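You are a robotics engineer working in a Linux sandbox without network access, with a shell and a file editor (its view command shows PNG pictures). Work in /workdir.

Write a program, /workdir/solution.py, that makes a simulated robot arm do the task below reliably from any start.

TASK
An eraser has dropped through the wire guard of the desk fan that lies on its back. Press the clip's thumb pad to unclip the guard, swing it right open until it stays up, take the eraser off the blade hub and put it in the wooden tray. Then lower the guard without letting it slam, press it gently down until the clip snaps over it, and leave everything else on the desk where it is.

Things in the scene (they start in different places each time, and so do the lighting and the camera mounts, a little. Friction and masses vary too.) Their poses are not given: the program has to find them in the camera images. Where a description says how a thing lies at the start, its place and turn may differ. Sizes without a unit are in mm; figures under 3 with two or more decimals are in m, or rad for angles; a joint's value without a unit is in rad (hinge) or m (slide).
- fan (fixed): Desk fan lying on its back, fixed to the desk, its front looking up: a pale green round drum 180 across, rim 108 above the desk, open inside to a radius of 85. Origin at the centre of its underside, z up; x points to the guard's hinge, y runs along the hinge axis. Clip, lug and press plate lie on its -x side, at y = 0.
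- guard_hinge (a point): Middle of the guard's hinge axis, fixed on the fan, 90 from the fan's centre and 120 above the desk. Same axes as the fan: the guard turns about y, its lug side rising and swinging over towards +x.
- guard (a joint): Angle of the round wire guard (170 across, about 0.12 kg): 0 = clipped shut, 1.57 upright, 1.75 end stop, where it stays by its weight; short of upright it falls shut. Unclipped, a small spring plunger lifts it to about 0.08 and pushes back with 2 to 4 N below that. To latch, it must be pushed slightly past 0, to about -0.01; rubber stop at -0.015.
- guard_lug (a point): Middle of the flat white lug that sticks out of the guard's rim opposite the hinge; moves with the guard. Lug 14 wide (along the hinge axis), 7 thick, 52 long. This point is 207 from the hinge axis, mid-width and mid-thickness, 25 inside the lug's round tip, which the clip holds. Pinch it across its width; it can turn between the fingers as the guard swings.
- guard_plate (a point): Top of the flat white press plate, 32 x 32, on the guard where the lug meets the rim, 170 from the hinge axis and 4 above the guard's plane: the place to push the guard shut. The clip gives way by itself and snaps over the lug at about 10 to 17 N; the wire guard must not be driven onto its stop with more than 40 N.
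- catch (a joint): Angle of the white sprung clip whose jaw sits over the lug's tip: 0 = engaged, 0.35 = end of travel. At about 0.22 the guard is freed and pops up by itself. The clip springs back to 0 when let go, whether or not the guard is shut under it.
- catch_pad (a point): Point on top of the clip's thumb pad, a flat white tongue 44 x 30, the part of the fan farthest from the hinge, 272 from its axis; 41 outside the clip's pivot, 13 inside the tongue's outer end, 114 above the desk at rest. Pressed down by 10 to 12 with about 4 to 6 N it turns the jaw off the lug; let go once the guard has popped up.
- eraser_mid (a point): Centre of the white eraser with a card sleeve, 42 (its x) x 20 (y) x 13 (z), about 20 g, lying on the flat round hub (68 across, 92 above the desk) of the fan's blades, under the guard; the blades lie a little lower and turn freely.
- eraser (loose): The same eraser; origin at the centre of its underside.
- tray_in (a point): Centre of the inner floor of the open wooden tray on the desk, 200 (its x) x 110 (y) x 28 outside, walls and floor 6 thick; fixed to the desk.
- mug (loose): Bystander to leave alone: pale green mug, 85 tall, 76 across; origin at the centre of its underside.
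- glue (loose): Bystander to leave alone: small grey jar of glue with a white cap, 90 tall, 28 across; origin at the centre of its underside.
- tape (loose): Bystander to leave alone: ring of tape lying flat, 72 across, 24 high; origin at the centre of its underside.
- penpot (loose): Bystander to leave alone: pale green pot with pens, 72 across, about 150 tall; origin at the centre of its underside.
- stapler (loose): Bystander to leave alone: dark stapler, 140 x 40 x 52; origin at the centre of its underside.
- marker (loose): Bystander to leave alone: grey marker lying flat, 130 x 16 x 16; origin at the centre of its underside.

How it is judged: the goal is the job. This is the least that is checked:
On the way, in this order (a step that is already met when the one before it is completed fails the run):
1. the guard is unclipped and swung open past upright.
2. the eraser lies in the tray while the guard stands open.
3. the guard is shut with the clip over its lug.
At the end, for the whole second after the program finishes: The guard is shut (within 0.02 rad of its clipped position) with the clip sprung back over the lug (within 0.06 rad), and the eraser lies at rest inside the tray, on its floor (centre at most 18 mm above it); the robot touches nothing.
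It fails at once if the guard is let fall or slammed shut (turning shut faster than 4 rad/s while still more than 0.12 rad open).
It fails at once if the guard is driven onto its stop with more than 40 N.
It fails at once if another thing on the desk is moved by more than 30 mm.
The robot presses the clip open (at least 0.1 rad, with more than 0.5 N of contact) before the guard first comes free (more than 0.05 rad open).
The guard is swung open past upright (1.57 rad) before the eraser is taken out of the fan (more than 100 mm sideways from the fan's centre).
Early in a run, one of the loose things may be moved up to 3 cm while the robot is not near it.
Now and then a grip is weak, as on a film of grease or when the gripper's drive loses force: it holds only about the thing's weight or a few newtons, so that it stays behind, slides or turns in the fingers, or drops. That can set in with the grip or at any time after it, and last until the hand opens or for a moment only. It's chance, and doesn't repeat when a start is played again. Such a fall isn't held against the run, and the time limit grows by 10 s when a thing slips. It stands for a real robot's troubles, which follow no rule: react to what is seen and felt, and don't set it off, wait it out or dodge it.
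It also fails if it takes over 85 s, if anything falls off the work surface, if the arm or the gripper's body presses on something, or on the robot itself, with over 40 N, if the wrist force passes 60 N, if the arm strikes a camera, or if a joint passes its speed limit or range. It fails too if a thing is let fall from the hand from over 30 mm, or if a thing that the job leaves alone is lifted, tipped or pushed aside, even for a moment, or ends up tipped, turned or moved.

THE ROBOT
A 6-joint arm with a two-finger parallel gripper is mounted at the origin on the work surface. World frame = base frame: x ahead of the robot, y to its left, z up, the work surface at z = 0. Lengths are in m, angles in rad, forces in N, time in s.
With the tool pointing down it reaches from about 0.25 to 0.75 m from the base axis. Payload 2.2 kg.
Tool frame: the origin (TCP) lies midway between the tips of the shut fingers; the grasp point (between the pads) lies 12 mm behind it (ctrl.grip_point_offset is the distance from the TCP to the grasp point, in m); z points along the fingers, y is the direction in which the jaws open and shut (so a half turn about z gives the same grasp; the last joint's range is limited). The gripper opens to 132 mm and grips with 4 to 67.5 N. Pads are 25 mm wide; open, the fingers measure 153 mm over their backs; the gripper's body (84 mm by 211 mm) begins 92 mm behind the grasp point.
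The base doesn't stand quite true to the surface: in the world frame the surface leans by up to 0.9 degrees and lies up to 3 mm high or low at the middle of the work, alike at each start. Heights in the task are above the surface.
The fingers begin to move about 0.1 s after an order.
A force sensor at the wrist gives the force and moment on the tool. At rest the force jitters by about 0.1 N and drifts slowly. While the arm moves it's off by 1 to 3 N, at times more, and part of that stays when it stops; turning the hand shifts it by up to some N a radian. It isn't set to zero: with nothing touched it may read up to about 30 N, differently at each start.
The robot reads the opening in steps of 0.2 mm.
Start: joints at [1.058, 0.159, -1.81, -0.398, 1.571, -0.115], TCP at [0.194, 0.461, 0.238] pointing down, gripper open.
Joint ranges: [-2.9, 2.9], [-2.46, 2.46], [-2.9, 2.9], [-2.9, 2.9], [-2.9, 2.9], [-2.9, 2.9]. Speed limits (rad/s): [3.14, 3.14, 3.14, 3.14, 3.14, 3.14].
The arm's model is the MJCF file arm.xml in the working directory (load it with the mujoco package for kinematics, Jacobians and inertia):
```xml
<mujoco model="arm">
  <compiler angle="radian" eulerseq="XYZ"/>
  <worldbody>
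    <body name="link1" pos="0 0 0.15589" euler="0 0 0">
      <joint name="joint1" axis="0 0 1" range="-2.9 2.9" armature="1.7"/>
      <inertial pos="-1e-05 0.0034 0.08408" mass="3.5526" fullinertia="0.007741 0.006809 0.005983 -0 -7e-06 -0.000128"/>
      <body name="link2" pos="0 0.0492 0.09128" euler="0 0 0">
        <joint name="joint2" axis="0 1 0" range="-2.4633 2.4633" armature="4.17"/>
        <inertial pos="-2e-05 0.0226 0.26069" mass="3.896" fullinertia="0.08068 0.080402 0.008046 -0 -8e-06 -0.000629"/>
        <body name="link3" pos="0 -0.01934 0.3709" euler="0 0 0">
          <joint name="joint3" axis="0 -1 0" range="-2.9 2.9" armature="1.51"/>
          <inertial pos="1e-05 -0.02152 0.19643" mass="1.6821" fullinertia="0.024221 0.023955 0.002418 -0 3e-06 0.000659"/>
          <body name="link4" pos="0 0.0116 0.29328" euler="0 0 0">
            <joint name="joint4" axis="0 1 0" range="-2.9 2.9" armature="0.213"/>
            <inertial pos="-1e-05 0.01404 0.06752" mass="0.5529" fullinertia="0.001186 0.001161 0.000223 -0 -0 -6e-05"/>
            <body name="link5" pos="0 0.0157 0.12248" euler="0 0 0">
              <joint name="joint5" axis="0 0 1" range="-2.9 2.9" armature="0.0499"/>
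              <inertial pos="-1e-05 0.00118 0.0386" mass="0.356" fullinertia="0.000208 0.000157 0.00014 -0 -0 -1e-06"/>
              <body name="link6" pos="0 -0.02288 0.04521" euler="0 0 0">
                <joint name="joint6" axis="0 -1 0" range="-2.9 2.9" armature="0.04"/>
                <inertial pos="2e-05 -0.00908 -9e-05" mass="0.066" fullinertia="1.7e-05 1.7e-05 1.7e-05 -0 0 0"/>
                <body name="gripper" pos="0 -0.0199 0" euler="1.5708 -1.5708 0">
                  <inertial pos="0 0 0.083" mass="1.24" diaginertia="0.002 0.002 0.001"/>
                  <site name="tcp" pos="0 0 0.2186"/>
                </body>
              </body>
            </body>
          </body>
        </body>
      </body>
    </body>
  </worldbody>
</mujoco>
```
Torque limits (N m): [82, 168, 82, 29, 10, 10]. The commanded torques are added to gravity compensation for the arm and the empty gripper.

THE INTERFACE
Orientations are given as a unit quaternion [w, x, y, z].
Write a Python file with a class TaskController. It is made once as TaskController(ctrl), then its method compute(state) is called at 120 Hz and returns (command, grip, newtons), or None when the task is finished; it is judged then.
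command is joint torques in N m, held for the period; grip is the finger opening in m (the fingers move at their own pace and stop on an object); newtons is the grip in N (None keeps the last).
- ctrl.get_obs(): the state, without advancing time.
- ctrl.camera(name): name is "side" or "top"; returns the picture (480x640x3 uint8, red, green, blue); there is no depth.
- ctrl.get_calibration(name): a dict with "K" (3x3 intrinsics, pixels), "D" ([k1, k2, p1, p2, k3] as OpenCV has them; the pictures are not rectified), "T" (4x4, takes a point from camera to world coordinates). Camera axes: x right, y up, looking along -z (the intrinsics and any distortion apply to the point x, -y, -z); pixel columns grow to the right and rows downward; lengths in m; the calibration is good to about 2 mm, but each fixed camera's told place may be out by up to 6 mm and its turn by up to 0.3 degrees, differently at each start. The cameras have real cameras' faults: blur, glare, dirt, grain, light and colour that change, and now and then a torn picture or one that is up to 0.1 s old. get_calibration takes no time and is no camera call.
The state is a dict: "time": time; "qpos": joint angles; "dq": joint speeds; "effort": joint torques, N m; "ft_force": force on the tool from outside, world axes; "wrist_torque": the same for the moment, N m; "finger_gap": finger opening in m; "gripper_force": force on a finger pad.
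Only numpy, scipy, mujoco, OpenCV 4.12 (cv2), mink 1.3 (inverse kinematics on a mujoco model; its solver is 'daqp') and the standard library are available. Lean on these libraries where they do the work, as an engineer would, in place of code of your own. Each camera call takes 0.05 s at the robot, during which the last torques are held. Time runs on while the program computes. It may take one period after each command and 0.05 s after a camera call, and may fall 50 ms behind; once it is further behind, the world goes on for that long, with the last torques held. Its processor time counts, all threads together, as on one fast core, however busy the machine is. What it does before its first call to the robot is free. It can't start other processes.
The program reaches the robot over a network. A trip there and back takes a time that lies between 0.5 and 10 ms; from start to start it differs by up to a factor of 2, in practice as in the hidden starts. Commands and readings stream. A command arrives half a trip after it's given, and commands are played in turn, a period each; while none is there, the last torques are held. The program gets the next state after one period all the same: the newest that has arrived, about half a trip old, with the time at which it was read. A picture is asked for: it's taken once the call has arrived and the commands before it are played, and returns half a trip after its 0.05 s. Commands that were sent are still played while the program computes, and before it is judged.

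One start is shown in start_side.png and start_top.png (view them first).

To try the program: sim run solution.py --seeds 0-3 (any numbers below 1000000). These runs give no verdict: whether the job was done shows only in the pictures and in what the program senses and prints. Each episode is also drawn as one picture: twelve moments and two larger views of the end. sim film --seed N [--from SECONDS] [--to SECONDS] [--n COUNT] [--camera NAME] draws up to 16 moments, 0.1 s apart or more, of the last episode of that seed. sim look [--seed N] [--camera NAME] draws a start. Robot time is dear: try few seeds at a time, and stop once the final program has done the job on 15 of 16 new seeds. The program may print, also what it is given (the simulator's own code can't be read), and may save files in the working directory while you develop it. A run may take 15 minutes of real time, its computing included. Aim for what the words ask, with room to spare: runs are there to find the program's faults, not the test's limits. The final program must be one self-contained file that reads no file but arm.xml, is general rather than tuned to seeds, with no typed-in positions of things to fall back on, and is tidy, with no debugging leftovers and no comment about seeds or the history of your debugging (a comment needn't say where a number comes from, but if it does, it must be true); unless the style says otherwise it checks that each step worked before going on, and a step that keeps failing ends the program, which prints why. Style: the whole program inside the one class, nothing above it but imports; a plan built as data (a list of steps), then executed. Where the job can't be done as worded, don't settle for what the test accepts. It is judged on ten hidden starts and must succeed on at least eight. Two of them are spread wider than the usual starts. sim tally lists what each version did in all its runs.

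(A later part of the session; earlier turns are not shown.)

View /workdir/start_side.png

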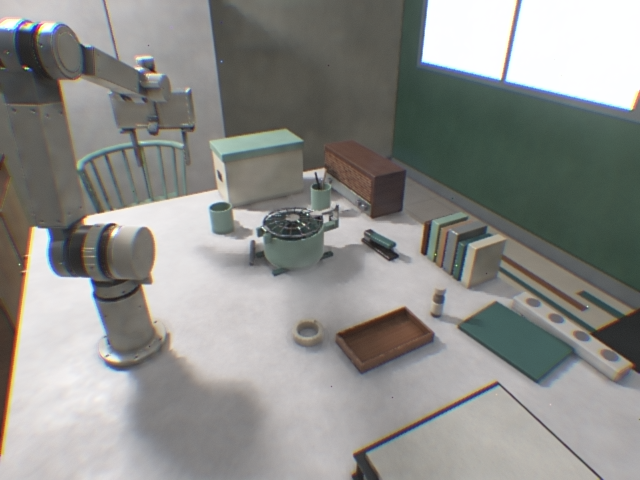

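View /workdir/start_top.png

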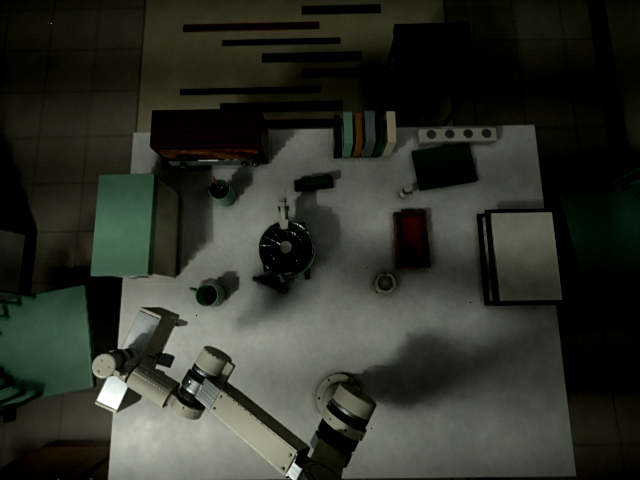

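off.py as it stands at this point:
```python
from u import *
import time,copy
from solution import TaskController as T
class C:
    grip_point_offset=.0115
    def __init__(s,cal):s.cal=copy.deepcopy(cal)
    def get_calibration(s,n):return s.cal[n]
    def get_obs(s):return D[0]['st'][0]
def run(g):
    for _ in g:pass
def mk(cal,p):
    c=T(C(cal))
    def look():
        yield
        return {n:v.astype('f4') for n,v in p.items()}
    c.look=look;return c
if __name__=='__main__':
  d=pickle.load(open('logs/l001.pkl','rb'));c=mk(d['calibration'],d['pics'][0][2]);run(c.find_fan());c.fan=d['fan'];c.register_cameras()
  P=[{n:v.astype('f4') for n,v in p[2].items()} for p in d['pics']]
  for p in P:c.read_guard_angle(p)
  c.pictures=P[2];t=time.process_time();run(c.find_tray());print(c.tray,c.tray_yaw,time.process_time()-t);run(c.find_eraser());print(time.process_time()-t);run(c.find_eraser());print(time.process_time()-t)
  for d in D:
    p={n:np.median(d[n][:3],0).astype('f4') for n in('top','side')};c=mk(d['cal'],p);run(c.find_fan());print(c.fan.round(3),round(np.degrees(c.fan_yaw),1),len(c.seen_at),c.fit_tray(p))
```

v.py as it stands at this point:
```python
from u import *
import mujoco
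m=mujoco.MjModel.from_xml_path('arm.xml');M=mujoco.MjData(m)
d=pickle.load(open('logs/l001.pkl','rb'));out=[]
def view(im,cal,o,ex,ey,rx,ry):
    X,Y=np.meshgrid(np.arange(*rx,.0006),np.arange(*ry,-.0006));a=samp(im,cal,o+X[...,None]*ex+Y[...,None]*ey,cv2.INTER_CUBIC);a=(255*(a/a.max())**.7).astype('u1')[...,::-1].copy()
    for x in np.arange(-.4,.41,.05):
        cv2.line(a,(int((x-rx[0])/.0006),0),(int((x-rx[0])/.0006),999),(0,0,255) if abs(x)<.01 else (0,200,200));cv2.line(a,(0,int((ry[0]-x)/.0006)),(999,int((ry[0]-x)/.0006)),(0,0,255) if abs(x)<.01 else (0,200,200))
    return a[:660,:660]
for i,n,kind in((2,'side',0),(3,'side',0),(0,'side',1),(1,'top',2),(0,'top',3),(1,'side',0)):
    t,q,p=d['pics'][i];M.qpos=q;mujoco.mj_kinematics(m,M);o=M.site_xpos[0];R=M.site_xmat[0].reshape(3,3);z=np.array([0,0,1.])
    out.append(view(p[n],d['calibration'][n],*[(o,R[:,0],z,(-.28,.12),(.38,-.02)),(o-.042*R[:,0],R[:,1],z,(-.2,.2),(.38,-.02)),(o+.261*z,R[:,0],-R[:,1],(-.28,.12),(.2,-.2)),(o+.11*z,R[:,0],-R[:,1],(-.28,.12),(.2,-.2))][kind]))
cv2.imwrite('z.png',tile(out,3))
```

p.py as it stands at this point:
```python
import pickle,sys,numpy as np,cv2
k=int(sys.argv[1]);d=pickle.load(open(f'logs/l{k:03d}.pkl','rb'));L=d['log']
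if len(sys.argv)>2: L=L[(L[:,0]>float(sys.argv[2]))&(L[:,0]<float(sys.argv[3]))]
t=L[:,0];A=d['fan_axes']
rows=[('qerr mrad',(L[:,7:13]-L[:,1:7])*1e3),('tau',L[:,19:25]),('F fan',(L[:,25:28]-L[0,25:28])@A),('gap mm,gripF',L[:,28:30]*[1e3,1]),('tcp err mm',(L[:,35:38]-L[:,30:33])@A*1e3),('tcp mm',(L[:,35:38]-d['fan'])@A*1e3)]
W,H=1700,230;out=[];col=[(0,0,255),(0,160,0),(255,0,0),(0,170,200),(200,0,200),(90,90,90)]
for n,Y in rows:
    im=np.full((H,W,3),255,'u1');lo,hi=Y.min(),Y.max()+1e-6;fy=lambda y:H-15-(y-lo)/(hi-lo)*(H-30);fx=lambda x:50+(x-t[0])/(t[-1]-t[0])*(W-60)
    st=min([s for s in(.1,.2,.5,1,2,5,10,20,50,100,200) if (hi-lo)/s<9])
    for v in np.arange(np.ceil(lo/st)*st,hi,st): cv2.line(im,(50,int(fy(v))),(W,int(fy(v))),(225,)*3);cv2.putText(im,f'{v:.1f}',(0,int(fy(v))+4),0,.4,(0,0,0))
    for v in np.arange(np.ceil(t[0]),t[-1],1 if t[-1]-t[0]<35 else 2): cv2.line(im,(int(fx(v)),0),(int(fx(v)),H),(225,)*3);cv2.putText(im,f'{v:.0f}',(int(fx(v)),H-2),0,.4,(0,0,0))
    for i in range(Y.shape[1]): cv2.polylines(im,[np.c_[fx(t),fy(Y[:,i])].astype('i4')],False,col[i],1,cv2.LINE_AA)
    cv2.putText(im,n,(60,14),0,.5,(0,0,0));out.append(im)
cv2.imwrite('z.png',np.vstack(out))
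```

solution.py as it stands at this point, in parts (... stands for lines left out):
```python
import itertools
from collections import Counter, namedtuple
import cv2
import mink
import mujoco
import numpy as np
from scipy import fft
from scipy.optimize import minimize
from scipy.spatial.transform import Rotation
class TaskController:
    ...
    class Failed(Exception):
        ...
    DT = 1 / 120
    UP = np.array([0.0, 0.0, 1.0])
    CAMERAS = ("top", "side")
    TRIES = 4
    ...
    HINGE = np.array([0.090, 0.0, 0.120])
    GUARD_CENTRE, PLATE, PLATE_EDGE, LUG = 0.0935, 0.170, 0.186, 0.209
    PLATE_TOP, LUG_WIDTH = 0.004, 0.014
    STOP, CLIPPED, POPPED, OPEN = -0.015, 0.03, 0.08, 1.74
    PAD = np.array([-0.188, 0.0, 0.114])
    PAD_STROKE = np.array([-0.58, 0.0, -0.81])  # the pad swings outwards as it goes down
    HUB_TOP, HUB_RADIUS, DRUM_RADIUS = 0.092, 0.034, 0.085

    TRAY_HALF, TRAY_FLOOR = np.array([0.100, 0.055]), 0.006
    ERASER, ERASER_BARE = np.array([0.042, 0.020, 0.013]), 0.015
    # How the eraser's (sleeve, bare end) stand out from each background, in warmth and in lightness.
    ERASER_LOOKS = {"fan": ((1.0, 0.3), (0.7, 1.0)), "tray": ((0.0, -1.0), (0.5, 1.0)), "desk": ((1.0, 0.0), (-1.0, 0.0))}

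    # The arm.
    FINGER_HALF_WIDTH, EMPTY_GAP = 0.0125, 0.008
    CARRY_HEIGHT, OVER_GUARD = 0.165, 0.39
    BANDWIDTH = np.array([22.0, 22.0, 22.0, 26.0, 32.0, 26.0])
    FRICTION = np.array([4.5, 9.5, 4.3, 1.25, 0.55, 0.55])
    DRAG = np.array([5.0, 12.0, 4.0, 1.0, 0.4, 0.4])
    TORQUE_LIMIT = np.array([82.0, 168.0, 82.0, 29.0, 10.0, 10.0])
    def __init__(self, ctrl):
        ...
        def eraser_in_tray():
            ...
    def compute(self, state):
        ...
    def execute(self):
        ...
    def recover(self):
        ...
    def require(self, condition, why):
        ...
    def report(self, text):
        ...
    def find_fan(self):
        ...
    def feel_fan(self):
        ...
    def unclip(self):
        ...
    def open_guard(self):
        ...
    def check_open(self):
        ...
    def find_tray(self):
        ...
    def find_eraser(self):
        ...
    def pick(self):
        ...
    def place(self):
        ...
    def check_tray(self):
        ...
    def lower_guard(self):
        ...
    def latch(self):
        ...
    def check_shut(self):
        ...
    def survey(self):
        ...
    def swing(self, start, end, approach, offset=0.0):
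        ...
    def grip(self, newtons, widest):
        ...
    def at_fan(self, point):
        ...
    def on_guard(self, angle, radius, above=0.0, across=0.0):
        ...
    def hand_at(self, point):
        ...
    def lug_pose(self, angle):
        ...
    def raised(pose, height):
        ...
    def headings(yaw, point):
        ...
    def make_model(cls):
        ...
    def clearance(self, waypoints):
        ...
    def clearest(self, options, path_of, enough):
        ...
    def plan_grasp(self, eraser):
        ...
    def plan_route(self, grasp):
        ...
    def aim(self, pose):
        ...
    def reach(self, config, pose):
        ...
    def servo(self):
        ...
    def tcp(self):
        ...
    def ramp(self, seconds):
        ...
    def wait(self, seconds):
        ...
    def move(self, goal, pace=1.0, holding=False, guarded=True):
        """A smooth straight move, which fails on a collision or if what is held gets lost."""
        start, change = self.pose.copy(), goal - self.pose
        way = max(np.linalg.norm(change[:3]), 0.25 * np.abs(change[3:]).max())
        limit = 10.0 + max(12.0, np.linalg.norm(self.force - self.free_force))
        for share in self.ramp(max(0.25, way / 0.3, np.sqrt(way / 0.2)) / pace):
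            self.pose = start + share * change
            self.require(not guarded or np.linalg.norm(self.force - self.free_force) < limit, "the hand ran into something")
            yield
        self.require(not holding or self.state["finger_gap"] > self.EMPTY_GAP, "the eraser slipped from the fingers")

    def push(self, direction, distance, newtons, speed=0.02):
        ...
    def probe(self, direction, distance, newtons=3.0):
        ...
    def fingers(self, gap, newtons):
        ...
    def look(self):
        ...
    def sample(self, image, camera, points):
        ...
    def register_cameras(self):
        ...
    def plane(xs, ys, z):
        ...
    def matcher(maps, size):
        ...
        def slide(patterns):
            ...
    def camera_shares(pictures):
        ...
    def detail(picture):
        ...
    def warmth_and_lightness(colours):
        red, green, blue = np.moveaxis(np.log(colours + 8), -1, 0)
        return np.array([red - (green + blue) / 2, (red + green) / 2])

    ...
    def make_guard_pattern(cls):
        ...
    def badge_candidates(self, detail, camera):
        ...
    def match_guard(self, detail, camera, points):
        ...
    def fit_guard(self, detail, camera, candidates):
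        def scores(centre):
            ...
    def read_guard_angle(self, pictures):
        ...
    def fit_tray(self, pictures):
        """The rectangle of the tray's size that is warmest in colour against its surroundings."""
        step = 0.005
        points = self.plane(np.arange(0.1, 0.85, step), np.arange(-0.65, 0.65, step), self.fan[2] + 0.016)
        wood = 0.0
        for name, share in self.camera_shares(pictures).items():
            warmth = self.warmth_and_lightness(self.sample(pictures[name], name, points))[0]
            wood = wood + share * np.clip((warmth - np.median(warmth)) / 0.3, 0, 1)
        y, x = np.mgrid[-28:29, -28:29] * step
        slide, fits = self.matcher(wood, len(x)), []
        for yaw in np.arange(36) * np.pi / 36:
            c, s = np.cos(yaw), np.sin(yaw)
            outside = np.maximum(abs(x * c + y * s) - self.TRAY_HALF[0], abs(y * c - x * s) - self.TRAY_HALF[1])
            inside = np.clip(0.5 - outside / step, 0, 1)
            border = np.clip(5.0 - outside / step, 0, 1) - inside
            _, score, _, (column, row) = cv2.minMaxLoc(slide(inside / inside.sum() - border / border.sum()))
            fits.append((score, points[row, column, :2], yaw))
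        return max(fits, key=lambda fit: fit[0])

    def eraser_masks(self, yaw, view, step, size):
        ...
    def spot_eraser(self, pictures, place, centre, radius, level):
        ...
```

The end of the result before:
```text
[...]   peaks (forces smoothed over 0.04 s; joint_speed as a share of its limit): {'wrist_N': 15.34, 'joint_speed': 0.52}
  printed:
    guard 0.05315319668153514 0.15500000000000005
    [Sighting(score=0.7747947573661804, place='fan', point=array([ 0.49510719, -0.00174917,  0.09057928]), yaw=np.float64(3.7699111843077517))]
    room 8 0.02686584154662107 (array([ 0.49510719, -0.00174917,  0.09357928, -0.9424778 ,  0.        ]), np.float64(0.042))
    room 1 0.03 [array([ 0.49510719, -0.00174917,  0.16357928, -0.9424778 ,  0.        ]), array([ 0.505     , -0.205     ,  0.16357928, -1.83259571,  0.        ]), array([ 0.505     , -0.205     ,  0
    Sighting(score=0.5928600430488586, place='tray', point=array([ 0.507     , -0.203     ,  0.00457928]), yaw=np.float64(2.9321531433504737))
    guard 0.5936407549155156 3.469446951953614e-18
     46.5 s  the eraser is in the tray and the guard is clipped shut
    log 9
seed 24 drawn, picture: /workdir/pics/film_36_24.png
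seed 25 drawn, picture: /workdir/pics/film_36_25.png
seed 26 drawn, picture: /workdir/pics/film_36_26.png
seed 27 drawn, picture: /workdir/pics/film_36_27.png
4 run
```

```bash
cd /workdir; cat > e2.py <<'E'
from off import *
import sys
ims=[]
for k in sys.argv[1:]:
  d=pickle.load(open(f'logs/l{int(k):03d}.pkl','rb'));c=mk(d['calibration'],{})
  for n in('fan','fan_yaw','fan_axes','tray','tray_yaw','seen_at'):setattr(c,n,d[n])
  P=[{n:v.astype('f4') for n,v in p[2].items()} for p in d['pics']];c.bare_desk=P[1]
  a=c.spot_eraser(P[1],'fan',c.fan,.034,.092);b=c.spot_eraser(P[2],'tray',c.tray,.11,.006)
  print(k,'hub %.2f tray %.2f, parked %.2f | FP tray %.2f desk %.2f %.2f blades %.2f %.2f'%(a.score,b.score,c.spot_eraser(P[-1],'tray',c.tray,.11,.006).score,c.spot_eraser(P[0],'tray',c.tray,.11,.006).score,*[c.spot_eraser(P[i],'desk',(c.tray+c.fan)/2,.35,0).score for i in(0,-1)],*[c.spot_eraser(P[1],'fan',c.fan,.085,z).score for z in(.084,.076)]))
  row=[]
  for p,s,ctr,R in((P[1],a,c.fan,.07),(P[2],b,c.tray,.12)):
    for n in('top','side'):
      g=np.linspace(-R,R,220);im=samp(p[n],c.calibration[n],grid(ctr,0,g,g,s.point[2]+.013),cv2.INTER_CUBIC).clip(0);im=(255*(im/im.max())**.7).astype('u1')[...,::-1].copy();f=110/R
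      cv2.polylines(im,[cv2.boxPoints((tuple((s.point-ctr)[:2]*f+110),(.042*f,.02*f),np.degrees(s.yaw))).round().astype(int)],True,(255,0,0));row.append(im)
  ims.append(np.hstack(row))
cv2.imwrite('z.png',tile(ims,2))
E
OMP_NUM_THREADS=1 python e2.py 2 3 4 5 6 7 8 9
```

View /workdir/z.png

```text
2 hub 0.78 tray 0.47, parked 0.47 | FP tray 0.12 desk 0.24 0.23 blades 0.26 0.32
3 hub 0.80 tray 0.71, parked 0.72 | FP tray 0.14 desk 0.50 0.29 blades 0.24 0.21
4 hub 0.72 tray 0.50, parked 0.48 | FP tray 0.20 desk 0.32 0.32 blades 0.38 0.50
5 hub 0.75 tray 0.42, parked 0.42 | FP tray 0.10 desk 0.25 0.24 blades 0.39 0.39
6 hub 0.82 tray 0.66, parked 0.65 | FP tray 0.21 desk 0.89 0.45 blades 0.39 0.45
7 hub 0.66 tray 0.50, parked 0.50 | FP tray 0.21 desk 0.27 0.20 blades 0.27 0.31
8 hub 0.67 tray 0.53, parked 0.52 | FP tray 0.15 desk 0.29 0.32 blades 0.34 0.36
9 hub 0.77 tray 0.59, parked 0.59 | FP tray 0.28 desk 0.37 0.28 blades 0.25 0.31
```

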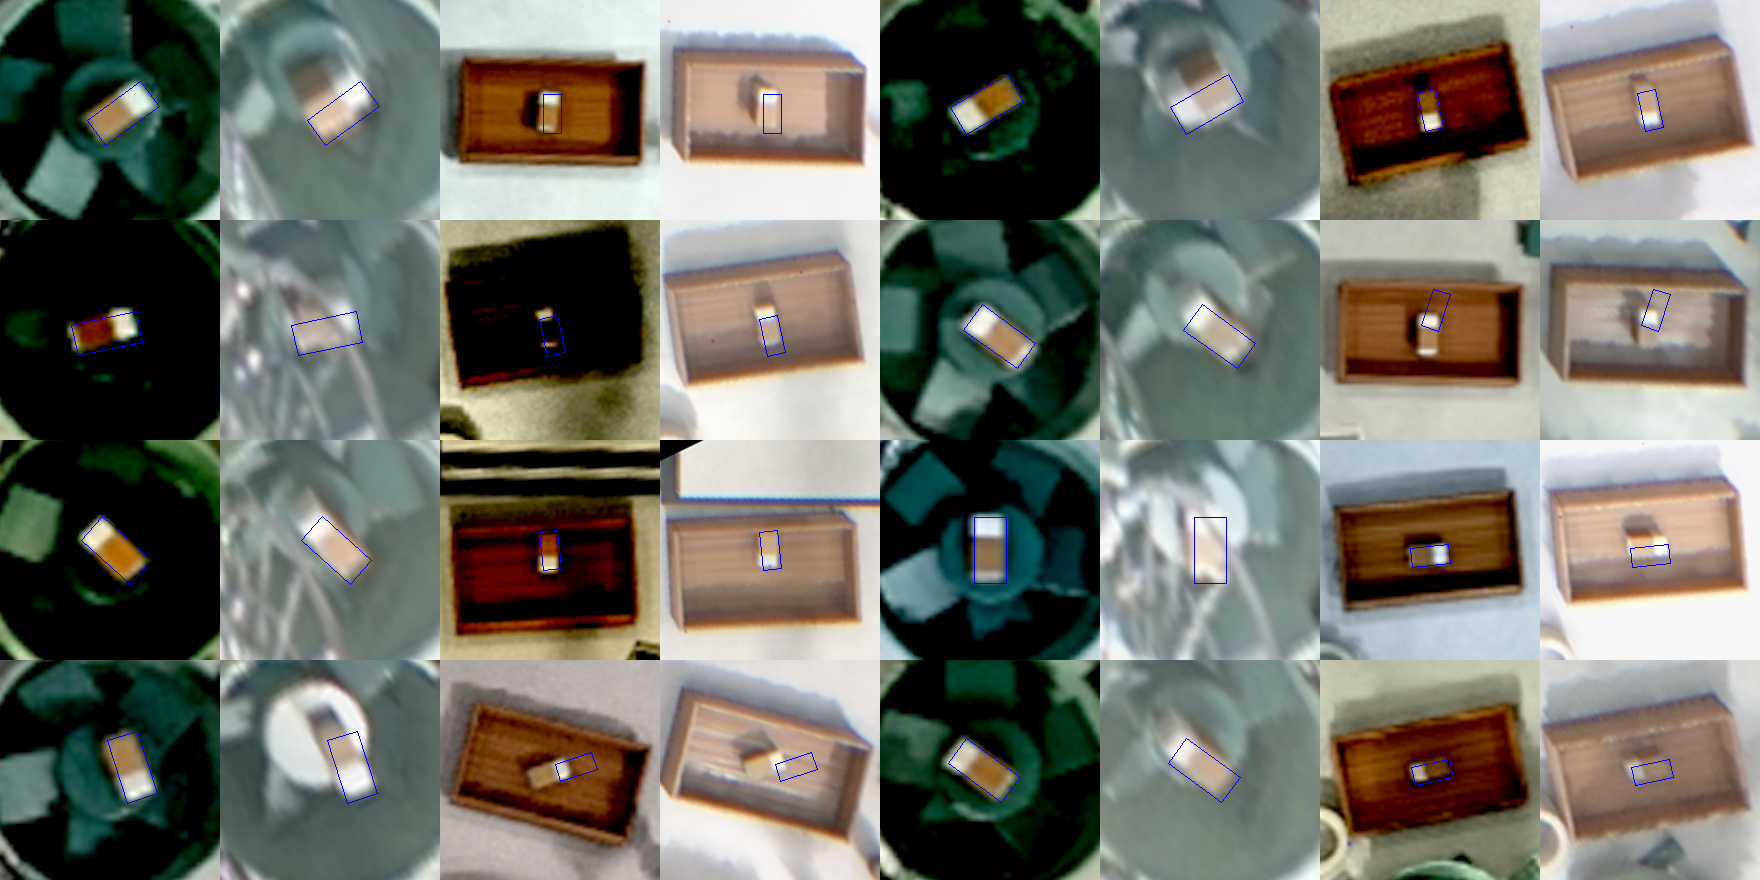

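```bash
cd /workdir; cat > v.py <<'E'
from off import *
d=pickle.load(open('logs/l006.pkl','rb'));c=mk(d['calibration'],{});c.fan=d['fan'];ims=[]
for i in(0,1):
  p={n:v.astype('f4') for n,v in d['pics'][i][2].items()};print(c.fit_tray(p),c.camera_shares(p))
  P=c.plane(np.arange(.1,.85,.002),np.arange(-.65,.65,.002),.016)
  for n in p:
    a=c.sample(p[n],n,P);w=c.warmth_and_lightness(a)[0];print(np.median(w));ims+=[a.astype('u1')[...,::-1],cv2.cvtColor((np.clip((w-np.median(w))/.3,0,1)*255).astype('u1'),cv2.COLOR_GRAY2BGR)]
cv2.imwrite('z.png',tile(ims,4))
E
python v.py
```

View /workdir/z.png

```text
(0.5445237755775452, array([ 0.42, -0.4 ]), np.float64(0.0)) {'top': np.float32(0.38577345), 'side': np.float32(0.6142265)}
0.23426199
0.031290293
(0.4539359211921692, array([ 0.425, -0.435]), np.float64(0.0)) {'top': np.float32(0.39158204), 'side': np.float32(0.608418)}
0.22456503
0.030833244
```

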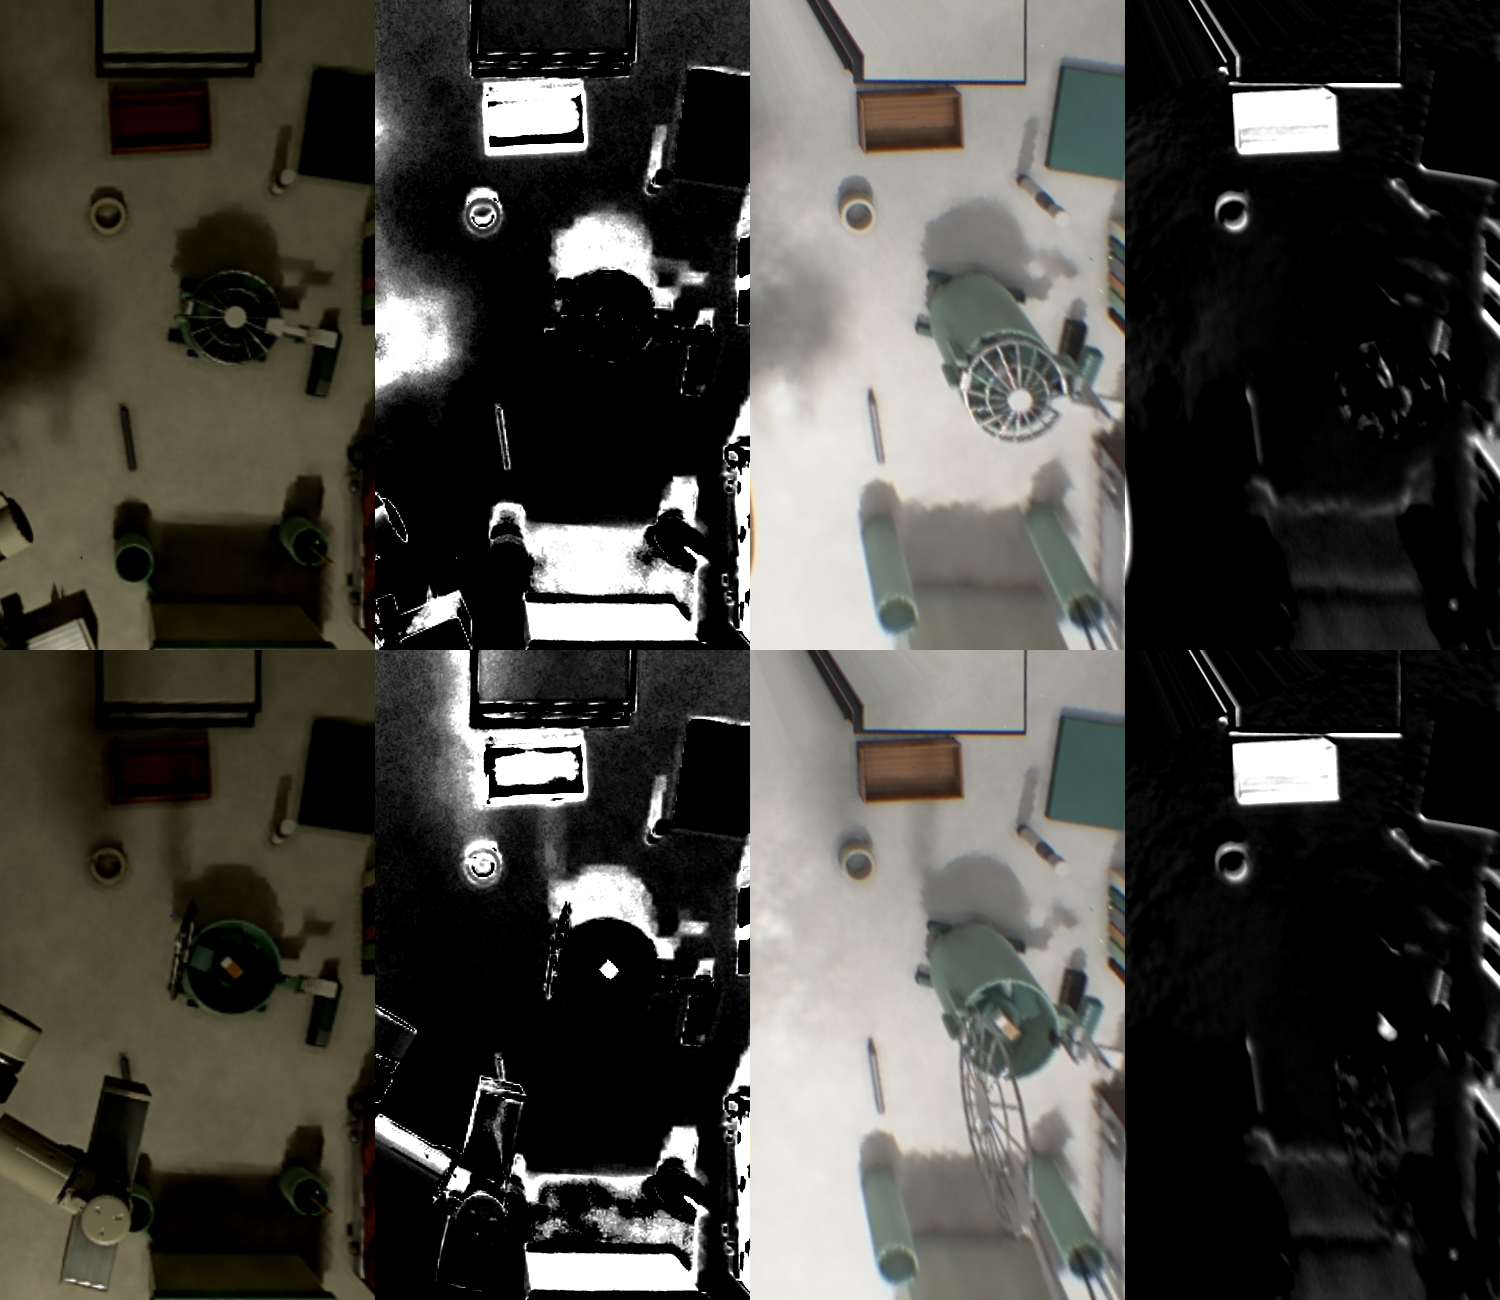

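```bash
cd /workdir; python - <<'E'
exec(open('ed.py').read())
rep("""        red, green, blue = np.moveaxis(np.log(colours + 8), -1, 0)
        return np.array([red - (green + blue) / 2, (red + green) / 2])""","""        red, green, _ = np.moveaxis(np.log(colours + 8), -1, 0)
        return np.array([red - green, (red + green) / 2])""")
rep("np.arange(-0.65, 0.65, step), self.fan[2] + 0.016)","np.arange(-0.65, 0.65, step), self.fan[2])")
rep("""            warmth = self.warmth_and_lightness(self.sample(pictures[name], name, points))[0]
            wood = wood + share * np.clip((warmth - np.median(warmth)) / 0.3, 0, 1)
""","""            base, rim = (self.warmth_and_lightness(self.sample(pictures[name], name, points + z * self.UP))[0] for z in (0.0, self.TRAY_RIM))
            footprint = np.minimum(base, rim) - np.median(base)
            wood = wood + share ** 2 / sum(s ** 2 for s in shares.values()) * np.clip(footprint / 0.2, 0, 1)
""")
rep("""        wood = 0.0
        for name, share in self.camera_shares(pictures).items():""","""        wood, shares = 0.0, self.camera_shares(pictures)
        for name, share in shares.items():""")
rep("TRAY_HALF, TRAY_FLOOR = np.array([0.100, 0.055]), 0.006","TRAY_HALF, TRAY_FLOOR, TRAY_RIM = np.array([0.100, 0.055]), 0.006, 0.028")
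rep("step = 0.005\n","step = 0.004\n");rep("np.mgrid[-28:29, -28:29]","np.mgrid[-34:35, -34:35]")
rep("0.25 * np.abs(change[3:]).max()","0.33 * np.abs(change[3:]).max()")
save()
E
cat > v.py <<'E'
from off import *
ims=[];S=[(d['cal'],{n:np.median(d[n][:3],0).astype('f4') for n in('top','side')},np.zeros(3)) for d in D]
for k in range(2,10):
  d=pickle.load(open(f'logs/l{k:03d}.pkl','rb'));S.append((d['calibration'],{n:v.astype('f4') for n,v in d['pics'][1][2].items()},d['fan']))
for cal,p,f in S:
  c=mk(cal,p);c.fan=f;s,ctr,yaw=c.fit_tray(p);print(round(s,2),end=' ');row=[]
  for n in p:
    im=samp(p[n],cal[n],grid(ctr,yaw,np.arange(-.13,.13,.0012),np.arange(-.09,.09,.0012),.028));im=(255*(im/im.max())**.6).astype('u1')[...,::-1].copy();cv2.rectangle(im,(25,29),(192,121),(255,0,0));row.append(im)
  ims.append(np.hstack(row))
cv2.imwrite('zz.png',tile(ims,4))
E
python v.py; OMP_NUM_THREADS=1 python e2.py 2 3 4 5 6 7 8 9
```

View /workdir/zz.png

```text
0.8 0.7 0.7 0.73 0.83 0.83 0.73 0.83 0.79 0.74 0.82 0.68 0.8 0.74 0.73 0.67 0.8 0.83 0.68 0.72 0.83 0.58 0.83 0.82 0.8 0.72 0.79 0.67 0.58 0.82 0.65 0.82 2 hub 0.77 tray 0.49, parked 0.49 | FP tray 0.08 desk 0.23 0.23 blades 0.26 0.33
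3 hub 0.72 tray 0.67, parked 0.68 | FP tray 0.17 desk 0.48 0.24 blades 0.24 0.23
4 hub 0.69 tray 0.50, parked 0.48 | FP tray 0.19 desk 0.28 0.29 blades 0.37 0.48
5 hub 0.74 tray 0.40, parked 0.39 | FP tray 0.10 desk 0.25 0.23 blades 0.38 0.38
6 hub 0.77 tray 0.67, parked 0.66 | FP tray 0.21 desk 0.90 0.39 blades 0.37 0.44
7 hub 0.63 tray 0.47, parked 0.47 | FP tray 0.35 desk 0.28 0.21 blades 0.27 0.29
8 hub 0.65 tray 0.52, parked 0.51 | FP tray 0.14 desk 0.29 0.32 blades 0.34 0.36
9 hub 0.75 tray 0.55, parked 0.55 | FP tray 0.32 desk 0.35 0.25 blades 0.24 0.28
```

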